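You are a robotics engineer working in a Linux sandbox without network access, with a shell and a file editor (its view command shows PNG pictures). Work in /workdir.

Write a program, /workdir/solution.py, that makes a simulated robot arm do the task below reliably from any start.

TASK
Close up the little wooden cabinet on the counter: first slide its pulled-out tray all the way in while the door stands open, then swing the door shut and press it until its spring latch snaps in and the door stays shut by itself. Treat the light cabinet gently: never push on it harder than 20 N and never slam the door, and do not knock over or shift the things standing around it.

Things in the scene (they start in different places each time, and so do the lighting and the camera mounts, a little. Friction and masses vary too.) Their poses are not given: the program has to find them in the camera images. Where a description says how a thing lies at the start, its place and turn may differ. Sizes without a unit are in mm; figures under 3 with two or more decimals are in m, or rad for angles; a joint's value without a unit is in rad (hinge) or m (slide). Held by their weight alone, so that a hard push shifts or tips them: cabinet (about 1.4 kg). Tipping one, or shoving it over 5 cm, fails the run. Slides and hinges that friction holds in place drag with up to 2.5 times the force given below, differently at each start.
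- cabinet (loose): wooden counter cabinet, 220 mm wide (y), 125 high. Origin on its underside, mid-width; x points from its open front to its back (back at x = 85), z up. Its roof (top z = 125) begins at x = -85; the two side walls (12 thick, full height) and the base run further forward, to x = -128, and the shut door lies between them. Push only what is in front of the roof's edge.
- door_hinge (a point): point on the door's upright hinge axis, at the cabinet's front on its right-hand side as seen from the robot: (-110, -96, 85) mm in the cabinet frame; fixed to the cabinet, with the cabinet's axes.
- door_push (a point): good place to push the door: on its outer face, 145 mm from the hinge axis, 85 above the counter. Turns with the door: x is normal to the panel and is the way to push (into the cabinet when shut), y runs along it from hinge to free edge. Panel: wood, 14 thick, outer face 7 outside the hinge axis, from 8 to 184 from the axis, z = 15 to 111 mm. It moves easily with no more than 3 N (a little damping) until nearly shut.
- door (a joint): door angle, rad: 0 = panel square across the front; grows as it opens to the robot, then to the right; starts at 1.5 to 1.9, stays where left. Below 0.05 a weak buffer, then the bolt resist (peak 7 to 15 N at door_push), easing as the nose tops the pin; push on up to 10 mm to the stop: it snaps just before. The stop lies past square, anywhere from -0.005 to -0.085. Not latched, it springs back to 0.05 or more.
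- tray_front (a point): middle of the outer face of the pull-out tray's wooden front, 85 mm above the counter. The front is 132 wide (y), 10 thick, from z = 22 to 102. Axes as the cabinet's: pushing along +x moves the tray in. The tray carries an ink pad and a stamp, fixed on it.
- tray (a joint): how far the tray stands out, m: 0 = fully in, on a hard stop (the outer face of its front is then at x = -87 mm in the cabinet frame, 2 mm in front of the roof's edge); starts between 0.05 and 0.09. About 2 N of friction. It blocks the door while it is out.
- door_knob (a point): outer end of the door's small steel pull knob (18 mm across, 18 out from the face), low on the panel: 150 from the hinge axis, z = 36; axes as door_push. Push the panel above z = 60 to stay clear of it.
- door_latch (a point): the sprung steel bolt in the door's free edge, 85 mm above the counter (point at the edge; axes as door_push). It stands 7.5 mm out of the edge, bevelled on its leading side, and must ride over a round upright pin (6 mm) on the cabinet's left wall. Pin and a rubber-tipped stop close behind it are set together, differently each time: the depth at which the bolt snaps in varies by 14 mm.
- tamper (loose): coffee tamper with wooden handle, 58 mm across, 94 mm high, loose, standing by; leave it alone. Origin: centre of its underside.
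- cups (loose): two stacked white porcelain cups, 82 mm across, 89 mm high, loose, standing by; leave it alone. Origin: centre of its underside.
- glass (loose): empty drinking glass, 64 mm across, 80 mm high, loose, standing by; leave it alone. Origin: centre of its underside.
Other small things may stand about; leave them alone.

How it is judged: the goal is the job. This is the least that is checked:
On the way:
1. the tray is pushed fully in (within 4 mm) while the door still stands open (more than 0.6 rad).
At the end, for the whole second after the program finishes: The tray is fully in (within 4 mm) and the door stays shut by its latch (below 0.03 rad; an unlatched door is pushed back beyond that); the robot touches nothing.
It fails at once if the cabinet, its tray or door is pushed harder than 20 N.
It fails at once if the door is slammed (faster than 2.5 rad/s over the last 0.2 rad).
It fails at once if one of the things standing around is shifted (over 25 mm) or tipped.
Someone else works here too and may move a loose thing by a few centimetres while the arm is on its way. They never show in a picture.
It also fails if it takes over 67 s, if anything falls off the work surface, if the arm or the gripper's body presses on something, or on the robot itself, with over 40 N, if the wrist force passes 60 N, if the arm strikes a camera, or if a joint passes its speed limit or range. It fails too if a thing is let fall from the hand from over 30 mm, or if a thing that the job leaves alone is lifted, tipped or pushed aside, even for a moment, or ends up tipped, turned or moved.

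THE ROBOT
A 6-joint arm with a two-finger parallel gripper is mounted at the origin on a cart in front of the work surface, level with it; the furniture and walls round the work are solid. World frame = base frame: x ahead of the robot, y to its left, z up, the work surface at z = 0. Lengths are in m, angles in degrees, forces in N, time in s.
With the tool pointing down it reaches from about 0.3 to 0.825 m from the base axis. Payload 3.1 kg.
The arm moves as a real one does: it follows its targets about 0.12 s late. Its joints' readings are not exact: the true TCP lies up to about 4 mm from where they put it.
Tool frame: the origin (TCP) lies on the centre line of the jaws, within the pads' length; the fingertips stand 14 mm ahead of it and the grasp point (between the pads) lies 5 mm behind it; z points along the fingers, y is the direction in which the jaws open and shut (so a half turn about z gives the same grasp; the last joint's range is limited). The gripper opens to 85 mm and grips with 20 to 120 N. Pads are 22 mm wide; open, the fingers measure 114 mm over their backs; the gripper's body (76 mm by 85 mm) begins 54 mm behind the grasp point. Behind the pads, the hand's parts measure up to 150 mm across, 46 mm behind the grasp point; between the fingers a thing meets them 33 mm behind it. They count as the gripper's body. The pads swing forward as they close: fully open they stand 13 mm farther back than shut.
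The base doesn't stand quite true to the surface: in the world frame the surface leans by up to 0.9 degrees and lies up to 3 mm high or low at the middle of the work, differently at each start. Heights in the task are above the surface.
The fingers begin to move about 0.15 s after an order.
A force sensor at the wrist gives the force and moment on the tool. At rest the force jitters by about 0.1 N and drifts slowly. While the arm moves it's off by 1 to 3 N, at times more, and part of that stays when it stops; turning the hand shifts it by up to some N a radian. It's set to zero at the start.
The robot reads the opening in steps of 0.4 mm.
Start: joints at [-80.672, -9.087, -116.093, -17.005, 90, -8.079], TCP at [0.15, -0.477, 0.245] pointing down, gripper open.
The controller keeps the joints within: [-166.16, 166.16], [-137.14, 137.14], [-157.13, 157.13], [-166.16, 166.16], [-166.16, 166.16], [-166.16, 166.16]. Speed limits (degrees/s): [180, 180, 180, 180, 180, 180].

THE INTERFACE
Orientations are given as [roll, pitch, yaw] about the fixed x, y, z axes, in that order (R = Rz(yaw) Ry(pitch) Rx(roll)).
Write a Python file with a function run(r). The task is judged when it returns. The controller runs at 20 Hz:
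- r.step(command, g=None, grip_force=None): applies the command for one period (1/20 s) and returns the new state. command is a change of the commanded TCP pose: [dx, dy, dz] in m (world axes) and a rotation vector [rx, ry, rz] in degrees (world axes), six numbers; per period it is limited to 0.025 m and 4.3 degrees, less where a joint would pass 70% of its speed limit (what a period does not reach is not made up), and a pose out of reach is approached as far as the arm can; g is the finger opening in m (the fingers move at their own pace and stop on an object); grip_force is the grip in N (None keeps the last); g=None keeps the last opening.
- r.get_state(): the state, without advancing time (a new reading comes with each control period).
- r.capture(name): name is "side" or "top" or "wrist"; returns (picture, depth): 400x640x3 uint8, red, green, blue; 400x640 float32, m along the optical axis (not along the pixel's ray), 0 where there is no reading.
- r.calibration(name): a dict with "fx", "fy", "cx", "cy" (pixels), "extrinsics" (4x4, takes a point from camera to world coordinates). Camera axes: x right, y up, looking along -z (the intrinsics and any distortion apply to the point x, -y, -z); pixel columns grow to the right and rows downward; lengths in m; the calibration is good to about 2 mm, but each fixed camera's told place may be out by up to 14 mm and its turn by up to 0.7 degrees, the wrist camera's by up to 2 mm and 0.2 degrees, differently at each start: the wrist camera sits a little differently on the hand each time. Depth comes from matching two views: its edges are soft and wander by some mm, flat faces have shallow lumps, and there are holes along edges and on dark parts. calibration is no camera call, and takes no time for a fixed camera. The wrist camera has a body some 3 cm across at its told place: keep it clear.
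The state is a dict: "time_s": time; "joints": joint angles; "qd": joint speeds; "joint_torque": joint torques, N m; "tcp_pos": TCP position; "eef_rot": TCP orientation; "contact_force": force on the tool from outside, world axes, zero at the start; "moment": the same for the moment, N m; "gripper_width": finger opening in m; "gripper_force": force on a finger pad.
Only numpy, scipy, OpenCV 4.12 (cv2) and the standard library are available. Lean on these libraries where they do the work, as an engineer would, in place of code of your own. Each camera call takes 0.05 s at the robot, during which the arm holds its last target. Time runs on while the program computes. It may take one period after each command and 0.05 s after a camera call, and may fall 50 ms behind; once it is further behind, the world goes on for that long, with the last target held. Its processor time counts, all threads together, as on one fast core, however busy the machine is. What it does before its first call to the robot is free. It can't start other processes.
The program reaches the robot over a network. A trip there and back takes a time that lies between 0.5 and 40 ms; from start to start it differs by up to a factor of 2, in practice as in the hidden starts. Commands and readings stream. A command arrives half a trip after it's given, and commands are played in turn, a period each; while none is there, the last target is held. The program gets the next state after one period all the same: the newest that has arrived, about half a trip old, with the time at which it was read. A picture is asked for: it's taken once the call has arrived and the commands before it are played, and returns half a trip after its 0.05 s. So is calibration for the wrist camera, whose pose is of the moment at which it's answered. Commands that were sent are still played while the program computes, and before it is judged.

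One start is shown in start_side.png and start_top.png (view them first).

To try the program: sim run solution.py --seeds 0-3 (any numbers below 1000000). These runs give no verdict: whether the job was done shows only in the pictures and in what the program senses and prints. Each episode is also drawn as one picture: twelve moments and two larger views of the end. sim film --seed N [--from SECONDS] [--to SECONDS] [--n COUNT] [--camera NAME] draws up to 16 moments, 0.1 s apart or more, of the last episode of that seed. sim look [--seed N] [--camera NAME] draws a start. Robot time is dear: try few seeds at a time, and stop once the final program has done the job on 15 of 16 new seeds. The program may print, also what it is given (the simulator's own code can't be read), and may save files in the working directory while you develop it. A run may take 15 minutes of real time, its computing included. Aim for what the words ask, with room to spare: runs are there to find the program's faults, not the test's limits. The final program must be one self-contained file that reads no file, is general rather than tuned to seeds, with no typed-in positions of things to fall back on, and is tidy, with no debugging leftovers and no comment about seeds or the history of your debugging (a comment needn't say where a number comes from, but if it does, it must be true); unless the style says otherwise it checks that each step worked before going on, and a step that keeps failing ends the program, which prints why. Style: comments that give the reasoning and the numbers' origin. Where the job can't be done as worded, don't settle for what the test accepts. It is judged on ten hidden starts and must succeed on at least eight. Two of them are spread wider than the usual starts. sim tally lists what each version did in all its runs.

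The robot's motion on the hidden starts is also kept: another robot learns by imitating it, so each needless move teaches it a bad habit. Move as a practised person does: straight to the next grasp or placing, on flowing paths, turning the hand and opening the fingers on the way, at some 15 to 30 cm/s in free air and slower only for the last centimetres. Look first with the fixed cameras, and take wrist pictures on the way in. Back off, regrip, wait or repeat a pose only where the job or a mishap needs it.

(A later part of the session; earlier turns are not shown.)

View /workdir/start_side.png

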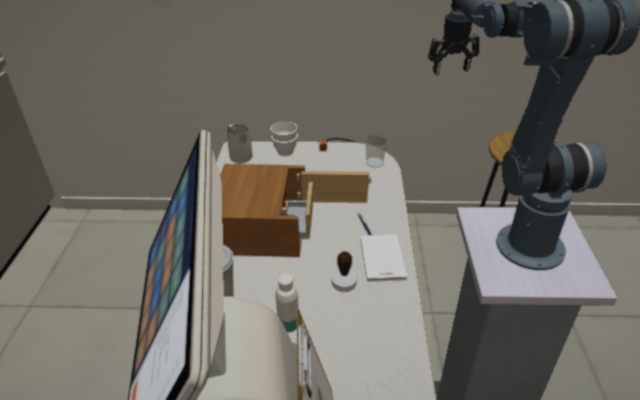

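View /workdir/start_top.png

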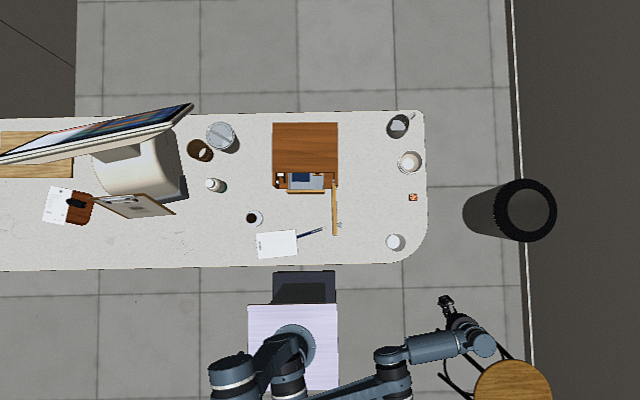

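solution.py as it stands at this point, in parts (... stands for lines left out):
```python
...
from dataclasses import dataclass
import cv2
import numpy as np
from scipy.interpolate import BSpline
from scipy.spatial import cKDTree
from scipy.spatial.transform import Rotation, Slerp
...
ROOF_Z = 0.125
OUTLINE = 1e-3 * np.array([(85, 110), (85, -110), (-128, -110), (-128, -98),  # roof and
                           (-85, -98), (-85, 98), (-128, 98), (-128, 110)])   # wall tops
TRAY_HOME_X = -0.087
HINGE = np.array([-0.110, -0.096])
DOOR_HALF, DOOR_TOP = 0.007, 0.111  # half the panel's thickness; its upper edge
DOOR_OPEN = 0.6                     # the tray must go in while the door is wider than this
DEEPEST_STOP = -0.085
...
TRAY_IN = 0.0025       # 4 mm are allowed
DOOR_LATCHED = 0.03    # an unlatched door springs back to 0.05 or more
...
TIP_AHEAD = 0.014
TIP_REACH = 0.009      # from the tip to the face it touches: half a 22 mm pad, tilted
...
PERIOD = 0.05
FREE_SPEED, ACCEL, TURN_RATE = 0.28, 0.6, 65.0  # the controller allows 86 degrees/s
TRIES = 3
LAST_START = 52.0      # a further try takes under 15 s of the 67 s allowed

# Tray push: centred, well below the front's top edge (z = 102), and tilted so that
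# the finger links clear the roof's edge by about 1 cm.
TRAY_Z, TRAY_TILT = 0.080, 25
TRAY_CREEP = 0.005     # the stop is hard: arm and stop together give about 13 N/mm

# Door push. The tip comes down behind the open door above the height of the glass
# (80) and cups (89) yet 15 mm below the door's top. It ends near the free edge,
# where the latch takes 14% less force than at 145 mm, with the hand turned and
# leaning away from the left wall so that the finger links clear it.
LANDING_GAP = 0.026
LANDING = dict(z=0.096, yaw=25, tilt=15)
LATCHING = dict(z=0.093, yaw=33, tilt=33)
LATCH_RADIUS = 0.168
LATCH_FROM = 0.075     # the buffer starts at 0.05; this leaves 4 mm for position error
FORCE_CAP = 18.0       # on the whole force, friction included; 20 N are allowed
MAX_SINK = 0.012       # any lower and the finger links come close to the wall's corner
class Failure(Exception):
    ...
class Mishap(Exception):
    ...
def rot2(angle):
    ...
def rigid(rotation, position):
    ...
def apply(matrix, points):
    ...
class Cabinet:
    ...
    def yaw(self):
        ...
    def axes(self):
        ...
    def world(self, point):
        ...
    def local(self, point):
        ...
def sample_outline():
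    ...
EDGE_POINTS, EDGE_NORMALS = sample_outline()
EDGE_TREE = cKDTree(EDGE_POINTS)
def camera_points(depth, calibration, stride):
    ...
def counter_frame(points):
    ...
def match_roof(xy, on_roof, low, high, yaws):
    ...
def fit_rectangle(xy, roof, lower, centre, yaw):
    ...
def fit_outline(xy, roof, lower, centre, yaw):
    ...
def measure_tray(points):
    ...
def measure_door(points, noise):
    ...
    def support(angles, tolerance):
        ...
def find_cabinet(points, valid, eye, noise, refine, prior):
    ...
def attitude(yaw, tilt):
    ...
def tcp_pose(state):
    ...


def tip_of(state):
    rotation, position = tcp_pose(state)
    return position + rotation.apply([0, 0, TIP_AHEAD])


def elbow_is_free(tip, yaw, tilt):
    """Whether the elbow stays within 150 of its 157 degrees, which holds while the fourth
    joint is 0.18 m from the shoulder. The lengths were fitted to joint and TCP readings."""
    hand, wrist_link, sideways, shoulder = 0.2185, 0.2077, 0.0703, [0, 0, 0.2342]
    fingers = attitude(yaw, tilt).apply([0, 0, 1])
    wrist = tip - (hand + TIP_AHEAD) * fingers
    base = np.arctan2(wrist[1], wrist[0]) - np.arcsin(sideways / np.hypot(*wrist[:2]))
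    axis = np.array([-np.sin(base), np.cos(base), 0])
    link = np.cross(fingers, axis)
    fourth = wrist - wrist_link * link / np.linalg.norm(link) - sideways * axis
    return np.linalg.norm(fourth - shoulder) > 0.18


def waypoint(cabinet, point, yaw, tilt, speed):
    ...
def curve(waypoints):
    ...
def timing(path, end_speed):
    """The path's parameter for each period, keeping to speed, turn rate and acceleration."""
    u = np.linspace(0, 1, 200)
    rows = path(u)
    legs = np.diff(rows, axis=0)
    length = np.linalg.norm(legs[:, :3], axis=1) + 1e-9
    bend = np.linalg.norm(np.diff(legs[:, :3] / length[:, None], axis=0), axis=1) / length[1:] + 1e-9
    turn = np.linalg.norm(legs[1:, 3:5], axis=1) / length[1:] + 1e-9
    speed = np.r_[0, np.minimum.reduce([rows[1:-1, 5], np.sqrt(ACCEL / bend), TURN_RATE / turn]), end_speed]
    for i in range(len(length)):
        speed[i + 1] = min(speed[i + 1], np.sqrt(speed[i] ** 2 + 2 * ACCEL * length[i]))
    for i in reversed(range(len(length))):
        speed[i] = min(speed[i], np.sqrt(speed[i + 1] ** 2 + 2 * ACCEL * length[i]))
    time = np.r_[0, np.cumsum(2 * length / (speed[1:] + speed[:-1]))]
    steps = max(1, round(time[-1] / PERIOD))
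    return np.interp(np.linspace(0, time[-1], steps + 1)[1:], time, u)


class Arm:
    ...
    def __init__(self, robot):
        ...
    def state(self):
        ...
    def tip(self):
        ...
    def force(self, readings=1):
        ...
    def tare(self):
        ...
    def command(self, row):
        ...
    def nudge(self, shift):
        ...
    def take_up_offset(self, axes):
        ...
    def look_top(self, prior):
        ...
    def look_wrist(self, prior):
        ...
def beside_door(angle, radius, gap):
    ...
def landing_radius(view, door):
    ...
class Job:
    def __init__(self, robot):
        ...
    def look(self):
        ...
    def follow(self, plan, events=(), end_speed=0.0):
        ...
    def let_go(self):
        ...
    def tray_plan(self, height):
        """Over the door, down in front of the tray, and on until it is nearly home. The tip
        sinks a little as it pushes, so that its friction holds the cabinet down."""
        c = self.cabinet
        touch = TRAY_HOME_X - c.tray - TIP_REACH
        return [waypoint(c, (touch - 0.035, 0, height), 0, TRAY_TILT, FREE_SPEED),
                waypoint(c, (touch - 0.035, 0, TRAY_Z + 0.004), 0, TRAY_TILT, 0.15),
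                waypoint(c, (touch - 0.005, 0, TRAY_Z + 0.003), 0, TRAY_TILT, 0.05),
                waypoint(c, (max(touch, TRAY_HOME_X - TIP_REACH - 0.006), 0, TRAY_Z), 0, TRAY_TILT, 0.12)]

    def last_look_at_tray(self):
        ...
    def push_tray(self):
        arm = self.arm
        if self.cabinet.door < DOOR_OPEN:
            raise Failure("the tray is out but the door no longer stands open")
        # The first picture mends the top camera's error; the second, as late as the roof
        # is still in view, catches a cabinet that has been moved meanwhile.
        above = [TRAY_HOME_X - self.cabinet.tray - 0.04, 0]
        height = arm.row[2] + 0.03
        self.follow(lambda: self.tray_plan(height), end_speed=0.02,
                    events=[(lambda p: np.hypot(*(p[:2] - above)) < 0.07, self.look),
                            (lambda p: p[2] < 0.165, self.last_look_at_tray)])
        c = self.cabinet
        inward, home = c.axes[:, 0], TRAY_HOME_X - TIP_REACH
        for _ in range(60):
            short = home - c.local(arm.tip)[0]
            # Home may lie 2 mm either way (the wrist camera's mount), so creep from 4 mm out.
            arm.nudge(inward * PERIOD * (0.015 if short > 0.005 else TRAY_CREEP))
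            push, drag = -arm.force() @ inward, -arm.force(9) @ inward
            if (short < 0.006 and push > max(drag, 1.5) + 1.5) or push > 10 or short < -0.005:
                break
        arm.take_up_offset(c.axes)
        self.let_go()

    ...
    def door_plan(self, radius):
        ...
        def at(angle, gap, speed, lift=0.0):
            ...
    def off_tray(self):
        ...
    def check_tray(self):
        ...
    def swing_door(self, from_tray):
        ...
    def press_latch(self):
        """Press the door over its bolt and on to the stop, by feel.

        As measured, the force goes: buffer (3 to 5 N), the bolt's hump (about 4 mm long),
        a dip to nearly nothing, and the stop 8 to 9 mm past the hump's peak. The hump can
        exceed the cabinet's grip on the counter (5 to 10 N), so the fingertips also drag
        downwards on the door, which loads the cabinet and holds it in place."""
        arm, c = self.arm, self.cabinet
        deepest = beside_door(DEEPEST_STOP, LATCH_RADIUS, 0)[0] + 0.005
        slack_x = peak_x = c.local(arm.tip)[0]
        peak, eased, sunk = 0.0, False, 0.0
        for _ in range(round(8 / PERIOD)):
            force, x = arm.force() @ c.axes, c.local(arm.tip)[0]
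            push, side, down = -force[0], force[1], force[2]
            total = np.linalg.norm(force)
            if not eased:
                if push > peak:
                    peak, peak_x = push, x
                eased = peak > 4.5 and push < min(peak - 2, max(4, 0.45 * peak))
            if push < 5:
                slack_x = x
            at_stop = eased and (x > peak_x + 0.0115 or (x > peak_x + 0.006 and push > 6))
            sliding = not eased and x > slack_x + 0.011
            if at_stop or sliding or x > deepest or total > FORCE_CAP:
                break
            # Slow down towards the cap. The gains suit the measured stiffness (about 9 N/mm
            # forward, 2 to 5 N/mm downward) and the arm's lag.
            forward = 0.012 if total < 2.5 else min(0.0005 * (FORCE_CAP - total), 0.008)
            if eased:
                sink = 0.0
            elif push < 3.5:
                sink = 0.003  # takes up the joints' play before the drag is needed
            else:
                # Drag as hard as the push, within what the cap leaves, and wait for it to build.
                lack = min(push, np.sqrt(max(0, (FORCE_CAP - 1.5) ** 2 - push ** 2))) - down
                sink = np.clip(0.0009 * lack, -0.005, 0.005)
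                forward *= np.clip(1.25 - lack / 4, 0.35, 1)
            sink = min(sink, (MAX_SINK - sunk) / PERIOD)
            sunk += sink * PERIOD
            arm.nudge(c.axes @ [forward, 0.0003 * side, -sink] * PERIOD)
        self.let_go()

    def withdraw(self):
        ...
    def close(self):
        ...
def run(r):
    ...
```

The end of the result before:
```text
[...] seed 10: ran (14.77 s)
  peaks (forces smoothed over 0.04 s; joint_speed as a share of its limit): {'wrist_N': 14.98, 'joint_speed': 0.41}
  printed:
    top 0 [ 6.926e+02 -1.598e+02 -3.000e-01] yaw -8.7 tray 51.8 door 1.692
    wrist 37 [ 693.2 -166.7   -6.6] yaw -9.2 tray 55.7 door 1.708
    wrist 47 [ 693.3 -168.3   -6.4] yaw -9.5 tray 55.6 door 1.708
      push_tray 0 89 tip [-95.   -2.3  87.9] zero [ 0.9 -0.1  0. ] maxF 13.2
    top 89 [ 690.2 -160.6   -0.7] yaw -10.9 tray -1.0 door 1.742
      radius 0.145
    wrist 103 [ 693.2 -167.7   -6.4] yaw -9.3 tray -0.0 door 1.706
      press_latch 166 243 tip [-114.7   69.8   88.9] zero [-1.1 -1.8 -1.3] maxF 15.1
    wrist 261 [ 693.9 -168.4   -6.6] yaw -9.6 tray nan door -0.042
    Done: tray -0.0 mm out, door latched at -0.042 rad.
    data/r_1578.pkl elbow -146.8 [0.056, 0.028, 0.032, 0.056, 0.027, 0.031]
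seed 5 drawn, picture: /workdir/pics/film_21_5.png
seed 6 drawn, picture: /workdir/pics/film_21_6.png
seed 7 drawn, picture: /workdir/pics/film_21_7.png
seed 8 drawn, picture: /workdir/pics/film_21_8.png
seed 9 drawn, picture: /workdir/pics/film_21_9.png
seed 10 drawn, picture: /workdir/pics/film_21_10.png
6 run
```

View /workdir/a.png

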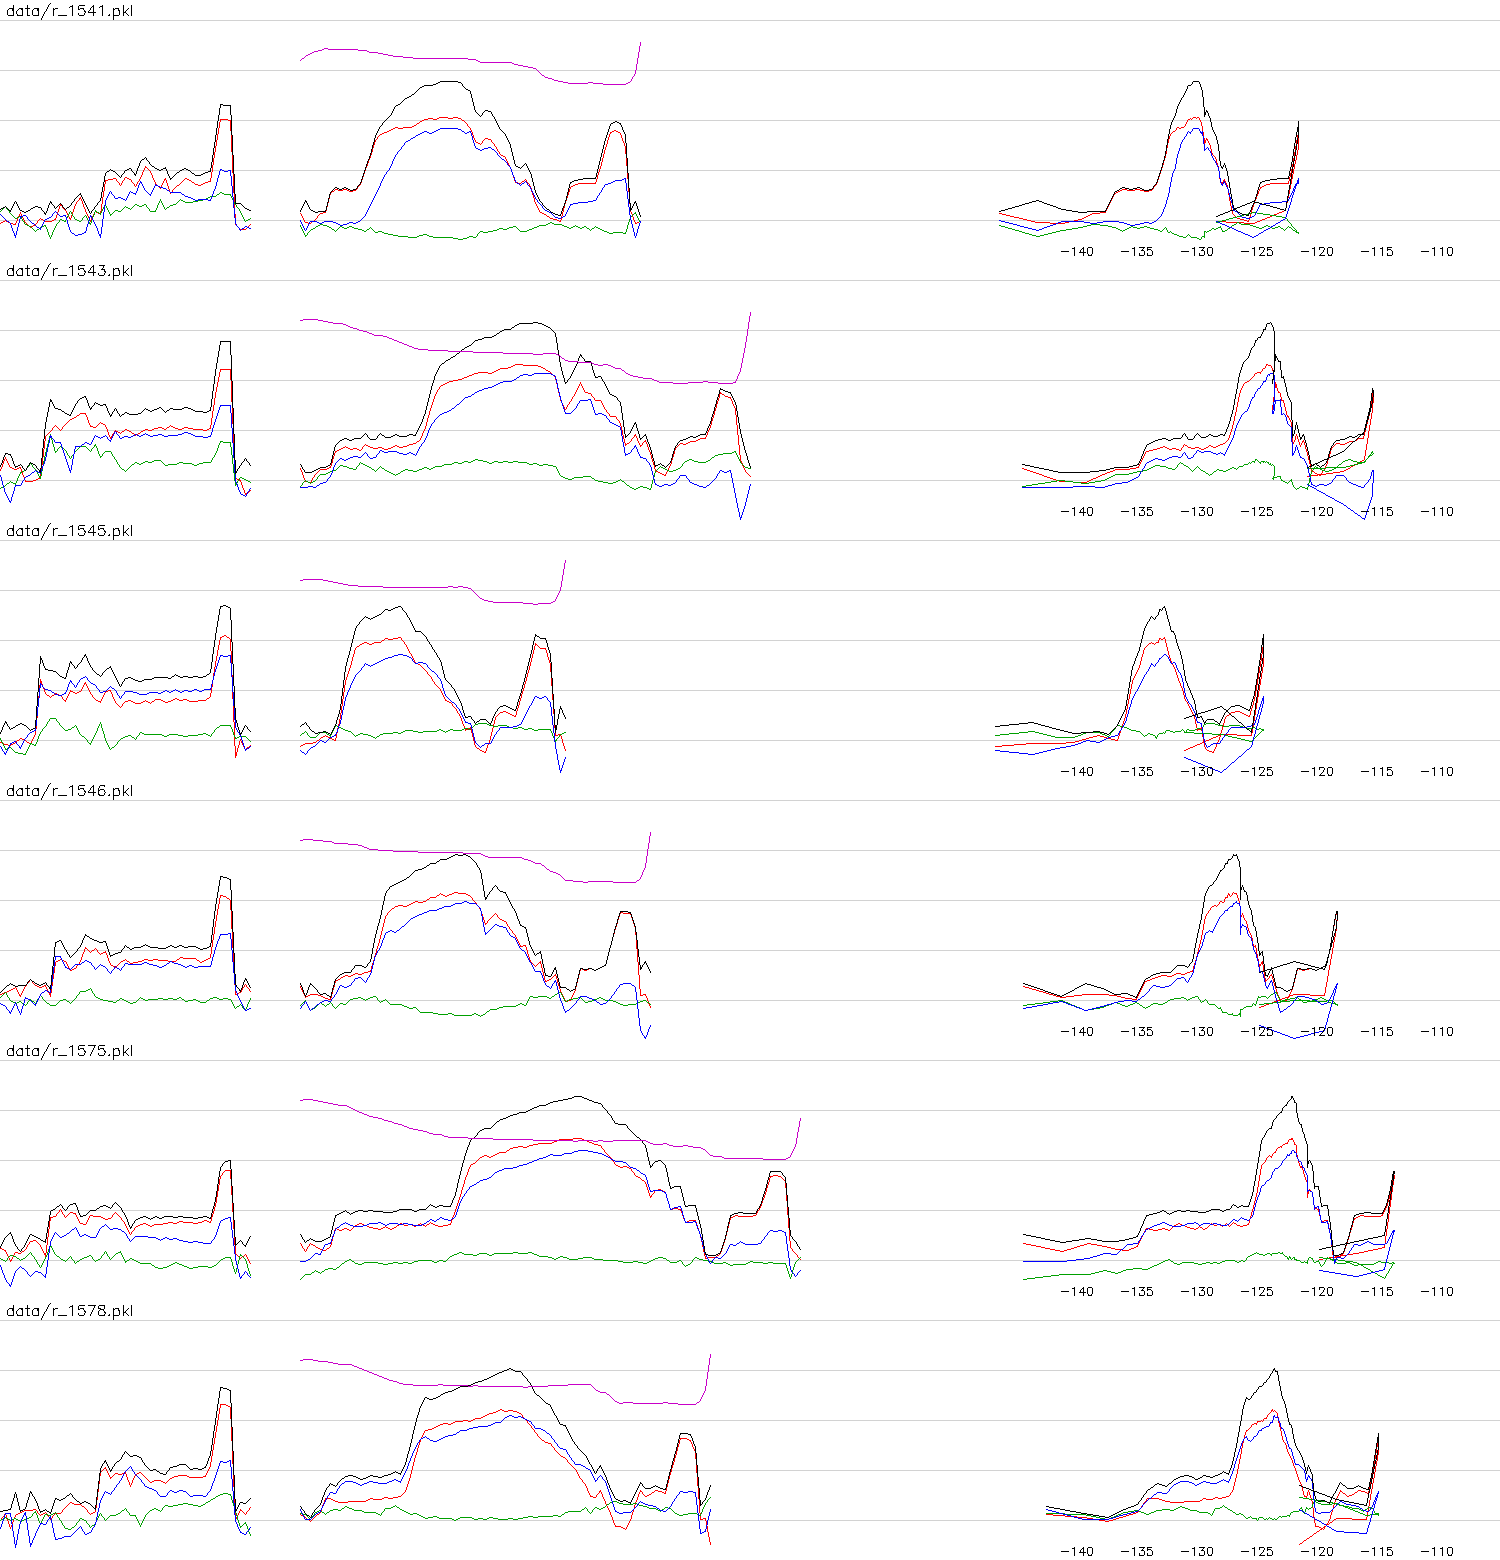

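```bash
cd /workdir; cat > df.py <<'E'
import pickle,sys,numpy as np,cv2
ims=[]
for f in sys.argv[1:]:
    caps=[c for c in pickle.load(open(f,'rb'))[1] if c[0]=='top']
    a,b=[cv2.cvtColor(c[1][0],cv2.COLOR_RGB2GRAY)[90:290,180:450] for c in caps[:2]]
    ims.append(cv2.resize(np.dstack([a,b,b]),None,fx=1.5,fy=1.5))
ims+=[ims[0]*0]*(-len(ims)%4)
cv2.imwrite('a.png',np.vstack([np.hstack(ims[i:i+4]) for i in range(0,len(ims),4)]))
E
python3 df.py data/r_141[4578].pkl $(grep -o 'data/r_[0-9]*.pkl' out.txt)
sed -i 's/^TRAY_CREEP = 0.005     # the stop is hard: arm and stop together give about 13 N\/mm/TRAY_CREEP = 0.004     # the stop is hard: the force rises by 15 to 20 N per mm/; s/lack = min(push, np.sqrt(max(0, (FORCE_CAP - 1.5)/lack = min(0.9 * push, np.sqrt(max(0, (FORCE_CAP - 2)/; s/Drag as hard as the push,/Drag nearly as hard as the push,/' solution.py
cat > geo.py <<'E'
import solution as S,numpy as np,itertools
from scipy.spatial.transform import Rotation as Ro
E=np.load('env.npy')
def ik(row):
    R=S.attitude(*row[3:5]);f=R.apply([0,0,1]);W=row[:3]-.2325*f
    b=np.arctan2(W[1],W[0])-np.arcsin(.0703/np.hypot(*W[:2]));n=np.array([-np.sin(b),np.cos(b),0]);l=np.cross(f,n);l/=np.linalg.norm(l)
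    J=W-.2077*l-.0703*n-[0,0,.2342];d=np.linalg.norm(J);rr=J@[np.cos(b),np.sin(b),0]
    e=np.arccos(np.clip((d*d-.338**2-.3563**2)/(2*.338*.3563),-1,1))
    j2=np.arctan2(rr,J[2])-np.arctan2(.3563*np.sin(e),.338+.3563*np.cos(e))
    j4=np.arctan2(l@[np.cos(b),np.sin(b),0],l[2])-j2-e
    x=R.apply([1,0,0]);j6=-np.arctan2(x@np.cross(l,f),x@l)
    return np.degrees([b,j2,-e,j4,np.arccos(f@n),j6]),J[2]+.2342,rr
def sdf(P,lo,hi):
    q=np.maximum(np.array(lo)*1e-3-P,P-np.array(hi)*1e-3); return (np.linalg.norm(np.maximum(q,0),axis=1)+np.minimum(q.max(1),0)).min()*1e3
def doorsdf(P,a):
    Q=np.c_[(P[:,:2]-S.HINGE)@S.rot2(a),P[:,2]];return sdf(Q,[-7,8,15],[7,192,111])
class A: pass
for x in(.56,.6,.64,.76):
 for y,yaw,door in((-.25,-30,1.9),(-.25,35,1.95),(-.1,0,1.45),(.05,-30,1.5),(.05,-30,1.9),(.05,35,1.9),(.05,0,1.7),(-.1,-30,1.7)):
    j=S.Job.__new__(S.Job);c=j.cabinet=S.Cabinet(S.rigid(Ro.from_euler('z',yaw,degrees=True),[x,y,0]),.095,door,None)
    st=np.r_[.15,-.477,.231,-72.5,0,.28]
    p=S.curve([st]+j.tray_plan(.26));R1=p(S.timing(p,.02))
    st=R1[-1].copy();st[5]=.28;p=S.curve([st]+j.off_tray()+j.door_plan(.145));R2=p(S.timing(p,.02))
    end=R2[-1].copy();end[:3]=c.world([-.112,.072,.083])
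    K=[ik(r) for r in np.vstack([R1,R2])];Q=np.array([k[0] for k in K])
    H=lambda r:c.local(S.attitude(*r[3:5]).apply(E)+r[:3])
    cab=lambda P:min(sdf(P,[-128,98,0],[85,110,125]),sdf(P,[-128,-110,0],[85,-98,125]),sdf(P,[-85,-110,110],[85,110,125]))
    d1=min(doorsdf(H(r),door) for r in R1[::2]);tz=c.local(R2[:,:3])[:,2];k=tz.argmax();k+=np.argmax(tz[k:]<.106)
    d2=min(doorsdf(H(r),door) for r in R2[:k]);home=R1[-1].copy();home[:3]=c.world([-.095,0,.08])
    print(x,y,yaw,door,'elbow %.0f j2 %.0f j4 %.0f j5 %.0f..%.0f j6 %.0f vmax %.0f J4z %.2f r %.2f'%(Q[:,2].min(),Q[:,1].min(),Q[:,3].min(),Q[:,4].min(),Q[:,4].max(),abs(Q[:,5]).max(),abs(np.diff(Q,axis=0)).max()*20,min(k[1] for k in K),min(k[2] for k in K)),'| door %.0f %.0f roof %.0f latch %.0f tilt %.0f %.0f min %.0f'%(d1,d2,cab(H(home)),cab(H(end)),home[4],end[4],R2[:,4].min()))
E
python3 geo.py
```

View /workdir/a.png

```text
0.56 -0.25 -30 1.9 elbow -151 j2 -44 j4 -110 j5 73..92 j6 58 vmax 144 J4z 0.19 r 0.11 | door 49 21 roof 8 latch 8 tilt 25 32 min -4
0.56 -0.25 35 1.95 elbow -125 j2 -14 j4 -53 j5 63..90 j6 130 vmax 66 J4z 0.28 r 0.25 | door 49 22 roof 8 latch 8 tilt 25 32 min 15
0.56 -0.1 0 1.45 elbow -152 j2 -55 j4 -95 j5 77..97 j6 78 vmax 119 J4z 0.22 r 0.08 | door 33 19 roof 6 latch 0 tilt 23 12 min -9
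0.56 0.05 -30 1.5 elbow -152 j2 -70 j4 -113 j5 88..108 j6 50 vmax 149 J4z 0.18 r 0.03 | door 34 18 roof 8 latch 7 tilt 25 32 min -11
0.56 0.05 -30 1.9 elbow -154 j2 -70 j4 -113 j5 88..108 j6 50 vmax 157 J4z 0.18 r 0.03 | door 49 20 roof 8 latch 8 tilt 25 32 min -11
0.56 0.05 35 1.9 elbow -150 j2 -48 j4 -83 j5 68..90 j6 107 vmax 73 J4z 0.24 r 0.10 | door 49 22 roof 8 latch 3 tilt 25 18 min 2
0.56 0.05 0 1.7 elbow -151 j2 -67 j4 -89 j5 84..98 j6 56 vmax 116 J4z 0.23 r 0.04 | door 47 17 roof 3 latch 0 tilt 19 12 min -11
0.56 -0.1 -30 1.7 elbow -151 j2 -59 j4 -103 j5 86..98 j6 29 vmax 141 J4z 0.21 r 0.07 | door 44 16 roof 8 latch 5 tilt 25 26 min -11
0.6 -0.25 -30 1.9 elbow -150 j2 -37 j4 -106 j5 74..91 j6 54 vmax 131 J4z 0.19 r 0.13 | door 49 22 roof 8 latch 8 tilt 25 32 min 2
0.6 -0.25 35 1.95 elbow -123 j2 -12 j4 -53 j5 62..90 j6 127 vmax 69 J4z 0.28 r 0.26 | door 49 22 roof 8 latch 8 tilt 25 32 min 15
0.6 -0.1 0 1.45 elbow -151 j2 -48 j4 -97 j5 70..90 j6 75 vmax 94 J4z 0.21 r 0.10 | door 31 20 roof 8 latch 4 tilt 25 24 min 1
0.6 0.05 -30 1.5 elbow -150 j2 -63 j4 -109 j5 89..108 j6 50 vmax 150 J4z 0.18 r 0.06 | door 32 18 roof 8 latch 7 tilt 25 32 min -7
0.6 0.05 -30 1.9 elbow -150 j2 -63 j4 -109 j5 89..108 j6 50 vmax 156 J4z 0.18 r 0.06 | door 49 20 roof 8 latch 8 tilt 25 32 min -10
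0.6 0.05 35 1.9 elbow -150 j2 -42 j4 -82 j5 58..90 j6 103 vmax 63 J4z 0.23 r 0.13 | door 49 22 roof 8 latch 8 tilt 25 32 min 15
0.6 0.05 0 1.7 elbow -152 j2 -61 j4 -101 j5 76..93 j6 56 vmax 123 J4z 0.20 r 0.06 | door 43 18 roof 8 latch 5 tilt 25 26 min -5
0.6 -0.1 -30 1.7 elbow -152 j2 -52 j4 -114 j5 85..100 j6 27 vmax 162 J4z 0.18 r 0.09 | door 44 17 roof 8 latch 8 tilt 25 32 min -7
0.64 -0.25 -30 1.9 elbow -150 j2 -32 j4 -103 j5 75..92 j6 49 vmax 129 J4z 0.19 r 0.16 | door 49 22 roof 8 latch 8 tilt 25 32 min 9
0.64 -0.25 35 1.95 elbow -122 j2 -11 j4 -53 j5 61..90 j6 123 vmax 73 J4z 0.27 r 0.27 | door 49 22 roof 8 latch 8 tilt 25 32 min 15
0.64 -0.1 0 1.45 elbow -150 j2 -41 j4 -94 j5 64..90 j6 71 vmax 90 J4z 0.21 r 0.13 | door 31 20 roof 8 latch 7 tilt 25 32 min 11
0.64 0.05 -30 1.5 elbow -150 j2 -56 j4 -105 j5 90..109 j6 48 vmax 119 J4z 0.18 r 0.08 | door 31 19 roof 8 latch 7 tilt 25 32 min -2
0.64 0.05 -30 1.9 elbow -150 j2 -56 j4 -105 j5 90..109 j6 48 vmax 158 J4z 0.18 r 0.08 | door 49 20 roof 8 latch 8 tilt 25 32 min -4
0.64 0.05 35 1.9 elbow -148 j2 -36 j4 -80 j5 58..90 j6 100 vmax 61 J4z 0.23 r 0.15 | door 49 22 roof 8 latch 8 tilt 25 32 min 15
0.64 0.05 0 1.7 elbow -151 j2 -55 j4 -105 j5 72..90 j6 55 vmax 145 J4z 0.19 r 0.08 | door 44 19 roof 8 latch 8 tilt 25 32 min 1
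0.64 -0.1 -30 1.7 elbow -150 j2 -45 j4 -109 j5 85..100 j6 26 vmax 121 J4z 0.18 r 0.11 | door 43 18 roof 8 latch 8 tilt 25 32 min -1
0.76 -0.25 -30 1.9 elbow -138 j2 -21 j4 -92 j5 78..95 j6 37 vmax 68 J4z 0.19 r 0.21 | door 49 22 roof 8 latch 8 tilt 25 32 min 15
0.76 -0.25 35 1.95 elbow -119 j2 -10 j4 -48 j5 60..90 j6 115 vmax 108 J4z 0.26 r 0.28 | door 49 22 roof 8 latch 8 tilt 25 32 min 15
0.76 -0.1 0 1.45 elbow -137 j2 -26 j4 -92 j5 66..90 j6 61 vmax 81 J4z 0.21 r 0.19 | door 26 20 roof 8 latch 7 tilt 25 32 min 15
0.76 0.05 -30 1.5 elbow -143 j2 -40 j4 -92 j5 90..108 j6 43 vmax 60 J4z 0.18 r 0.13 | door 31 21 roof 8 latch 7 tilt 25 32 min 15
0.76 0.05 -30 1.9 elbow -146 j2 -40 j4 -93 j5 89..108 j6 43 vmax 61 J4z 0.18 r 0.13 | door 49 22 roof 8 latch 8 tilt 25 32 min 15
0.76 0.05 35 1.9 elbow -133 j2 -24 j4 -73 j5 58..90 j6 92 vmax 59 J4z 0.23 r 0.20 | door 49 22 roof 8 latch 8 tilt 25 32 min 15
0.76 0.05 0 1.7 elbow -142 j2 -37 j4 -95 j5 72..90 j6 49 vmax 75 J4z 0.19 r 0.14 | door 43 20 roof 8 latch 8 tilt 25 32 min 15
0.76 -0.1 -30 1.7 elbow -144 j2 -31 j4 -95 j5 85..102 j6 27 vmax 68 J4z 0.18 r 0.17 | door 43 20 roof 8 latch 8 tilt 25 32 min 15
```

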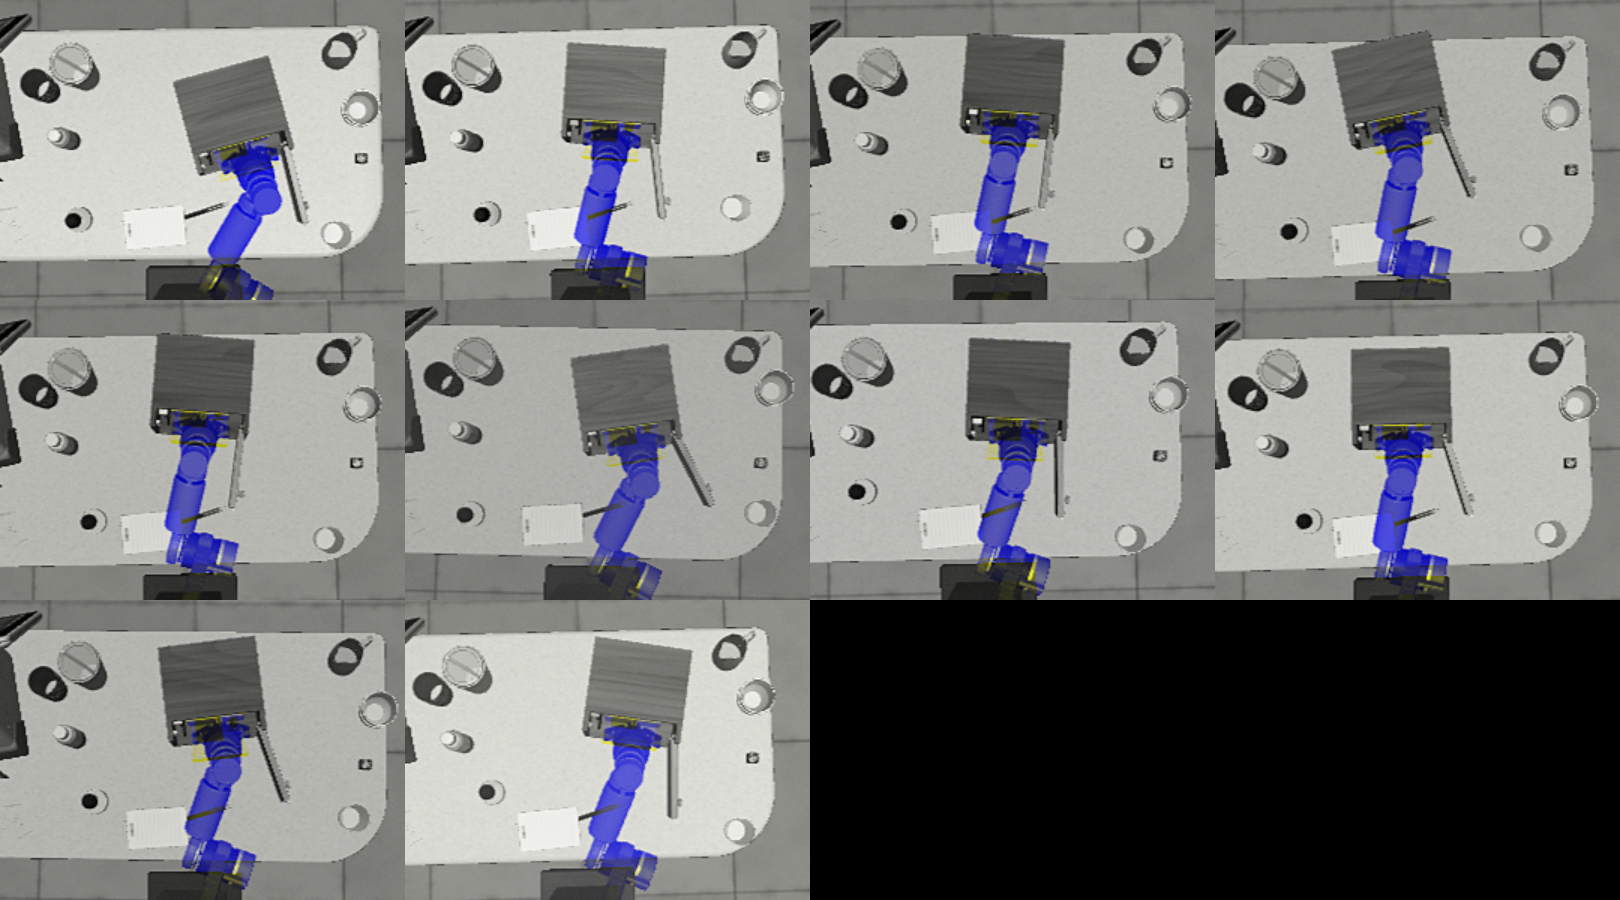

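```bash
cd /workdir; python3 - <<'E'
s=open('solution.py').read()
def rep(a,b):
    global s
    assert s.count(a)==1,a
    s=s.replace(a,b)
a=s.index("def elbow_is_free");b=s.index("def curve")
s=s[:a]+'''def arm_span(rows):
    """For each row, the vector from the shoulder to the fourth joint. The lengths were
    fitted to the robot's joint and TCP readings."""
    hand, wrist_link, sideways, shoulder = 0.2185, 0.2077, 0.0703, [0, 0, 0.2342]
    yaw, tilt = np.radians(rows[:, 3:5]).T
    fingers = np.c_[np.sin(tilt) * np.cos(yaw), np.sin(tilt) * np.sin(yaw), -np.cos(tilt)]
    wrist = rows[:, :3] - (hand + TIP_AHEAD) * fingers
    base = np.arctan2(wrist[:, 1], wrist[:, 0]) - np.arcsin(sideways / np.hypot(wrist[:, 0], wrist[:, 1]))
    axis = np.c_[-np.sin(base), np.cos(base), np.zeros_like(base)]
    link = np.cross(fingers, axis)
    return wrist - wrist_link * link / np.linalg.norm(link, axis=1, keepdims=True) - sideways * axis - shoulder


def waypoint(cabinet, point, yaw, tilt, speed):
    """A row from a point and yaw in the cabinet frame. Tilting draws the wrist towards the
    base, so close to the robot the hand tilts only as far as the elbow can fold."""
    tilts = np.arange(tilt, -10, -1.0)
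    rows = np.tile(np.r_[cabinet.world(point), np.degrees(cabinet.yaw) + yaw, 0, speed], (len(tilts), 1))
    rows[:, 4] = tilts
    return rows[np.minimum(np.linalg.norm(arm_span(rows), axis=1), LEAST_SPAN).argmax()]


'''+s[b:]
rep('''    speed = np.r_[0, np.minimum.reduce([rows[1:-1, 5], np.sqrt(ACCEL / bend), TURN_RATE / turn]), end_speed]
''','''    span = arm_span(rows[1:])
    swing = np.linalg.norm(np.diff(span, axis=0), axis=1) / np.linalg.norm(span[1:], axis=1) / length[1:] + 1e-9
    limits = [rows[1:-1, 5], np.sqrt(ACCEL / bend), TURN_RATE / turn, SWING_RATE / swing]
    speed = np.r_[0, np.min(limits, axis=0), end_speed]
''')
rep("keeping to speed, turn rate and acceleration","keeping to the limits on speeds and acceleration")
rep("TRIES = 3\n","SWING_RATE = 1.15      # rad/s of the wrist about the shoulder; keeps the joints below the 70% cap\nLEAST_SPAN = 0.18      # shoulder to fourth joint with the elbow at 150 of its 157 degrees\nTRIES = 3\n")
rep("(touch - 0.035, 0, height)","(touch - 0.015, 0, height)")
rep("[TRAY_HOME_X - self.cabinet.tray - 0.04, 0]","[TRAY_HOME_X - self.cabinet.tray - 0.03, 0]")
open('solution.py','w').write(s)
E
sed -i "s/'| door/'T %.1f %.1f'%(len(R1)\/20,len(R2)\/20),'| door/" geo.py; python3 geo.py | sed -n '9,32p'; sim look --seed 20 --camera top
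```

```text
0.6 -0.25 -30 1.9 elbow -150 j2 -34 j4 -106 j5 74..91 j6 54 vmax 107 J4z 0.19 r 0.15 T 3.9 4.0 | door 49 21 roof 8 latch 8 tilt 25 32 min 2
0.6 -0.25 35 1.95 elbow -123 j2 -13 j4 -53 j5 62..90 j6 127 vmax 69 J4z 0.28 r 0.26 T 3.9 4.1 | door 49 22 roof 8 latch 8 tilt 25 32 min 15
0.6 -0.1 0 1.45 elbow -150 j2 -44 j4 -97 j5 70..90 j6 76 vmax 94 J4z 0.21 r 0.11 T 4.0 3.5 | door 31 21 roof 8 latch 5 tilt 25 25 min 1
0.6 0.05 -30 1.5 elbow -150 j2 -59 j4 -109 j5 89..108 j6 49 vmax 109 J4z 0.18 r 0.07 T 4.9 3.6 | door 31 18 roof 8 latch 7 tilt 25 32 min -7
0.6 0.05 -30 1.9 elbow -151 j2 -59 j4 -109 j5 89..108 j6 49 vmax 109 J4z 0.18 r 0.07 T 4.9 4.2 | door 49 20 roof 8 latch 8 tilt 25 32 min -9
0.6 0.05 35 1.9 elbow -150 j2 -40 j4 -82 j5 58..90 j6 103 vmax 63 J4z 0.23 r 0.13 T 4.2 4.0 | door 49 22 roof 8 latch 8 tilt 25 32 min 15
0.6 0.05 0 1.7 elbow -152 j2 -59 j4 -101 j5 75..93 j6 56 vmax 107 J4z 0.20 r 0.07 T 4.5 3.9 | door 44 20 roof 8 latch 6 tilt 25 27 min -5
0.6 -0.1 -30 1.7 elbow -152 j2 -48 j4 -114 j5 85..100 j6 27 vmax 109 J4z 0.18 r 0.10 T 4.4 4.0 | door 44 18 roof 8 latch 8 tilt 25 32 min -7
0.64 -0.25 -30 1.9 elbow -150 j2 -29 j4 -103 j5 75..92 j6 49 vmax 105 J4z 0.19 r 0.17 T 4.0 4.0 | door 49 21 roof 8 latch 8 tilt 25 32 min 10
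0.64 -0.25 35 1.95 elbow -122 j2 -11 j4 -53 j5 61..90 j6 123 vmax 73 J4z 0.27 r 0.27 T 4.0 4.1 | door 49 22 roof 8 latch 8 tilt 25 32 min 15
0.64 -0.1 0 1.45 elbow -150 j2 -38 j4 -94 j5 64..90 j6 71 vmax 90 J4z 0.21 r 0.14 T 4.1 3.5 | door 31 20 roof 8 latch 7 tilt 25 32 min 12
0.64 0.05 -30 1.5 elbow -150 j2 -53 j4 -105 j5 90..109 j6 47 vmax 104 J4z 0.18 r 0.09 T 5.0 3.6 | door 30 18 roof 8 latch 7 tilt 25 32 min -1
0.64 0.05 -30 1.9 elbow -150 j2 -53 j4 -105 j5 90..109 j6 47 vmax 108 J4z 0.18 r 0.09 T 5.0 4.1 | door 49 21 roof 8 latch 8 tilt 25 32 min -4
0.64 0.05 35 1.9 elbow -147 j2 -35 j4 -80 j5 58..90 j6 100 vmax 61 J4z 0.23 r 0.15 T 4.2 4.0 | door 49 22 roof 8 latch 8 tilt 25 32 min 15
0.64 0.05 0 1.7 elbow -150 j2 -51 j4 -105 j5 72..90 j6 55 vmax 104 J4z 0.19 r 0.09 T 4.5 3.9 | door 43 19 roof 8 latch 8 tilt 25 32 min 2
0.64 -0.1 -30 1.7 elbow -150 j2 -42 j4 -109 j5 85..100 j6 25 vmax 108 J4z 0.18 r 0.12 T 4.5 3.9 | door 43 20 roof 8 latch 8 tilt 25 32 min -1
0.76 -0.25 -30 1.9 elbow -138 j2 -20 j4 -92 j5 78..95 j6 37 vmax 68 J4z 0.19 r 0.22 T 4.3 4.0 | door 49 22 roof 8 latch 8 tilt 25 32 min 15
0.76 -0.25 35 1.95 elbow -119 j2 -10 j4 -48 j5 60..90 j6 115 vmax 108 J4z 0.26 r 0.28 T 4.0 4.1 | door 49 22 roof 8 latch 8 tilt 25 32 min 15
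0.76 -0.1 0 1.45 elbow -137 j2 -25 j4 -92 j5 66..90 j6 61 vmax 81 J4z 0.21 r 0.19 T 4.3 3.5 | door 26 20 roof 8 latch 7 tilt 25 32 min 15
0.76 0.05 -30 1.5 elbow -143 j2 -38 j4 -92 j5 90..108 j6 43 vmax 60 J4z 0.18 r 0.14 T 5.2 3.5 | door 31 21 roof 8 latch 7 tilt 25 32 min 15
0.76 0.05 -30 1.9 elbow -146 j2 -38 j4 -93 j5 89..108 j6 43 vmax 61 J4z 0.18 r 0.14 T 5.2 4.0 | door 49 22 roof 8 latch 8 tilt 25 32 min 15
0.76 0.05 35 1.9 elbow -133 j2 -24 j4 -73 j5 58..90 j6 92 vmax 59 J4z 0.23 r 0.20 T 4.5 4.0 | door 49 22 roof 8 latch 8 tilt 25 32 min 15
0.76 0.05 0 1.7 elbow -142 j2 -35 j4 -95 j5 72..90 j6 49 vmax 75 J4z 0.19 r 0.15 T 4.8 3.8 | door 43 20 roof 8 latch 8 tilt 25 32 min 15
0.76 -0.1 -30 1.7 elbow -144 j2 -29 j4 -95 j5 85..102 j6 26 vmax 68 J4z 0.18 r 0.18 T 4.8 3.8 | door 43 20 roof 8 latch 8 tilt 25 32 min 15
picture: /workdir/pics/look_1.png
```

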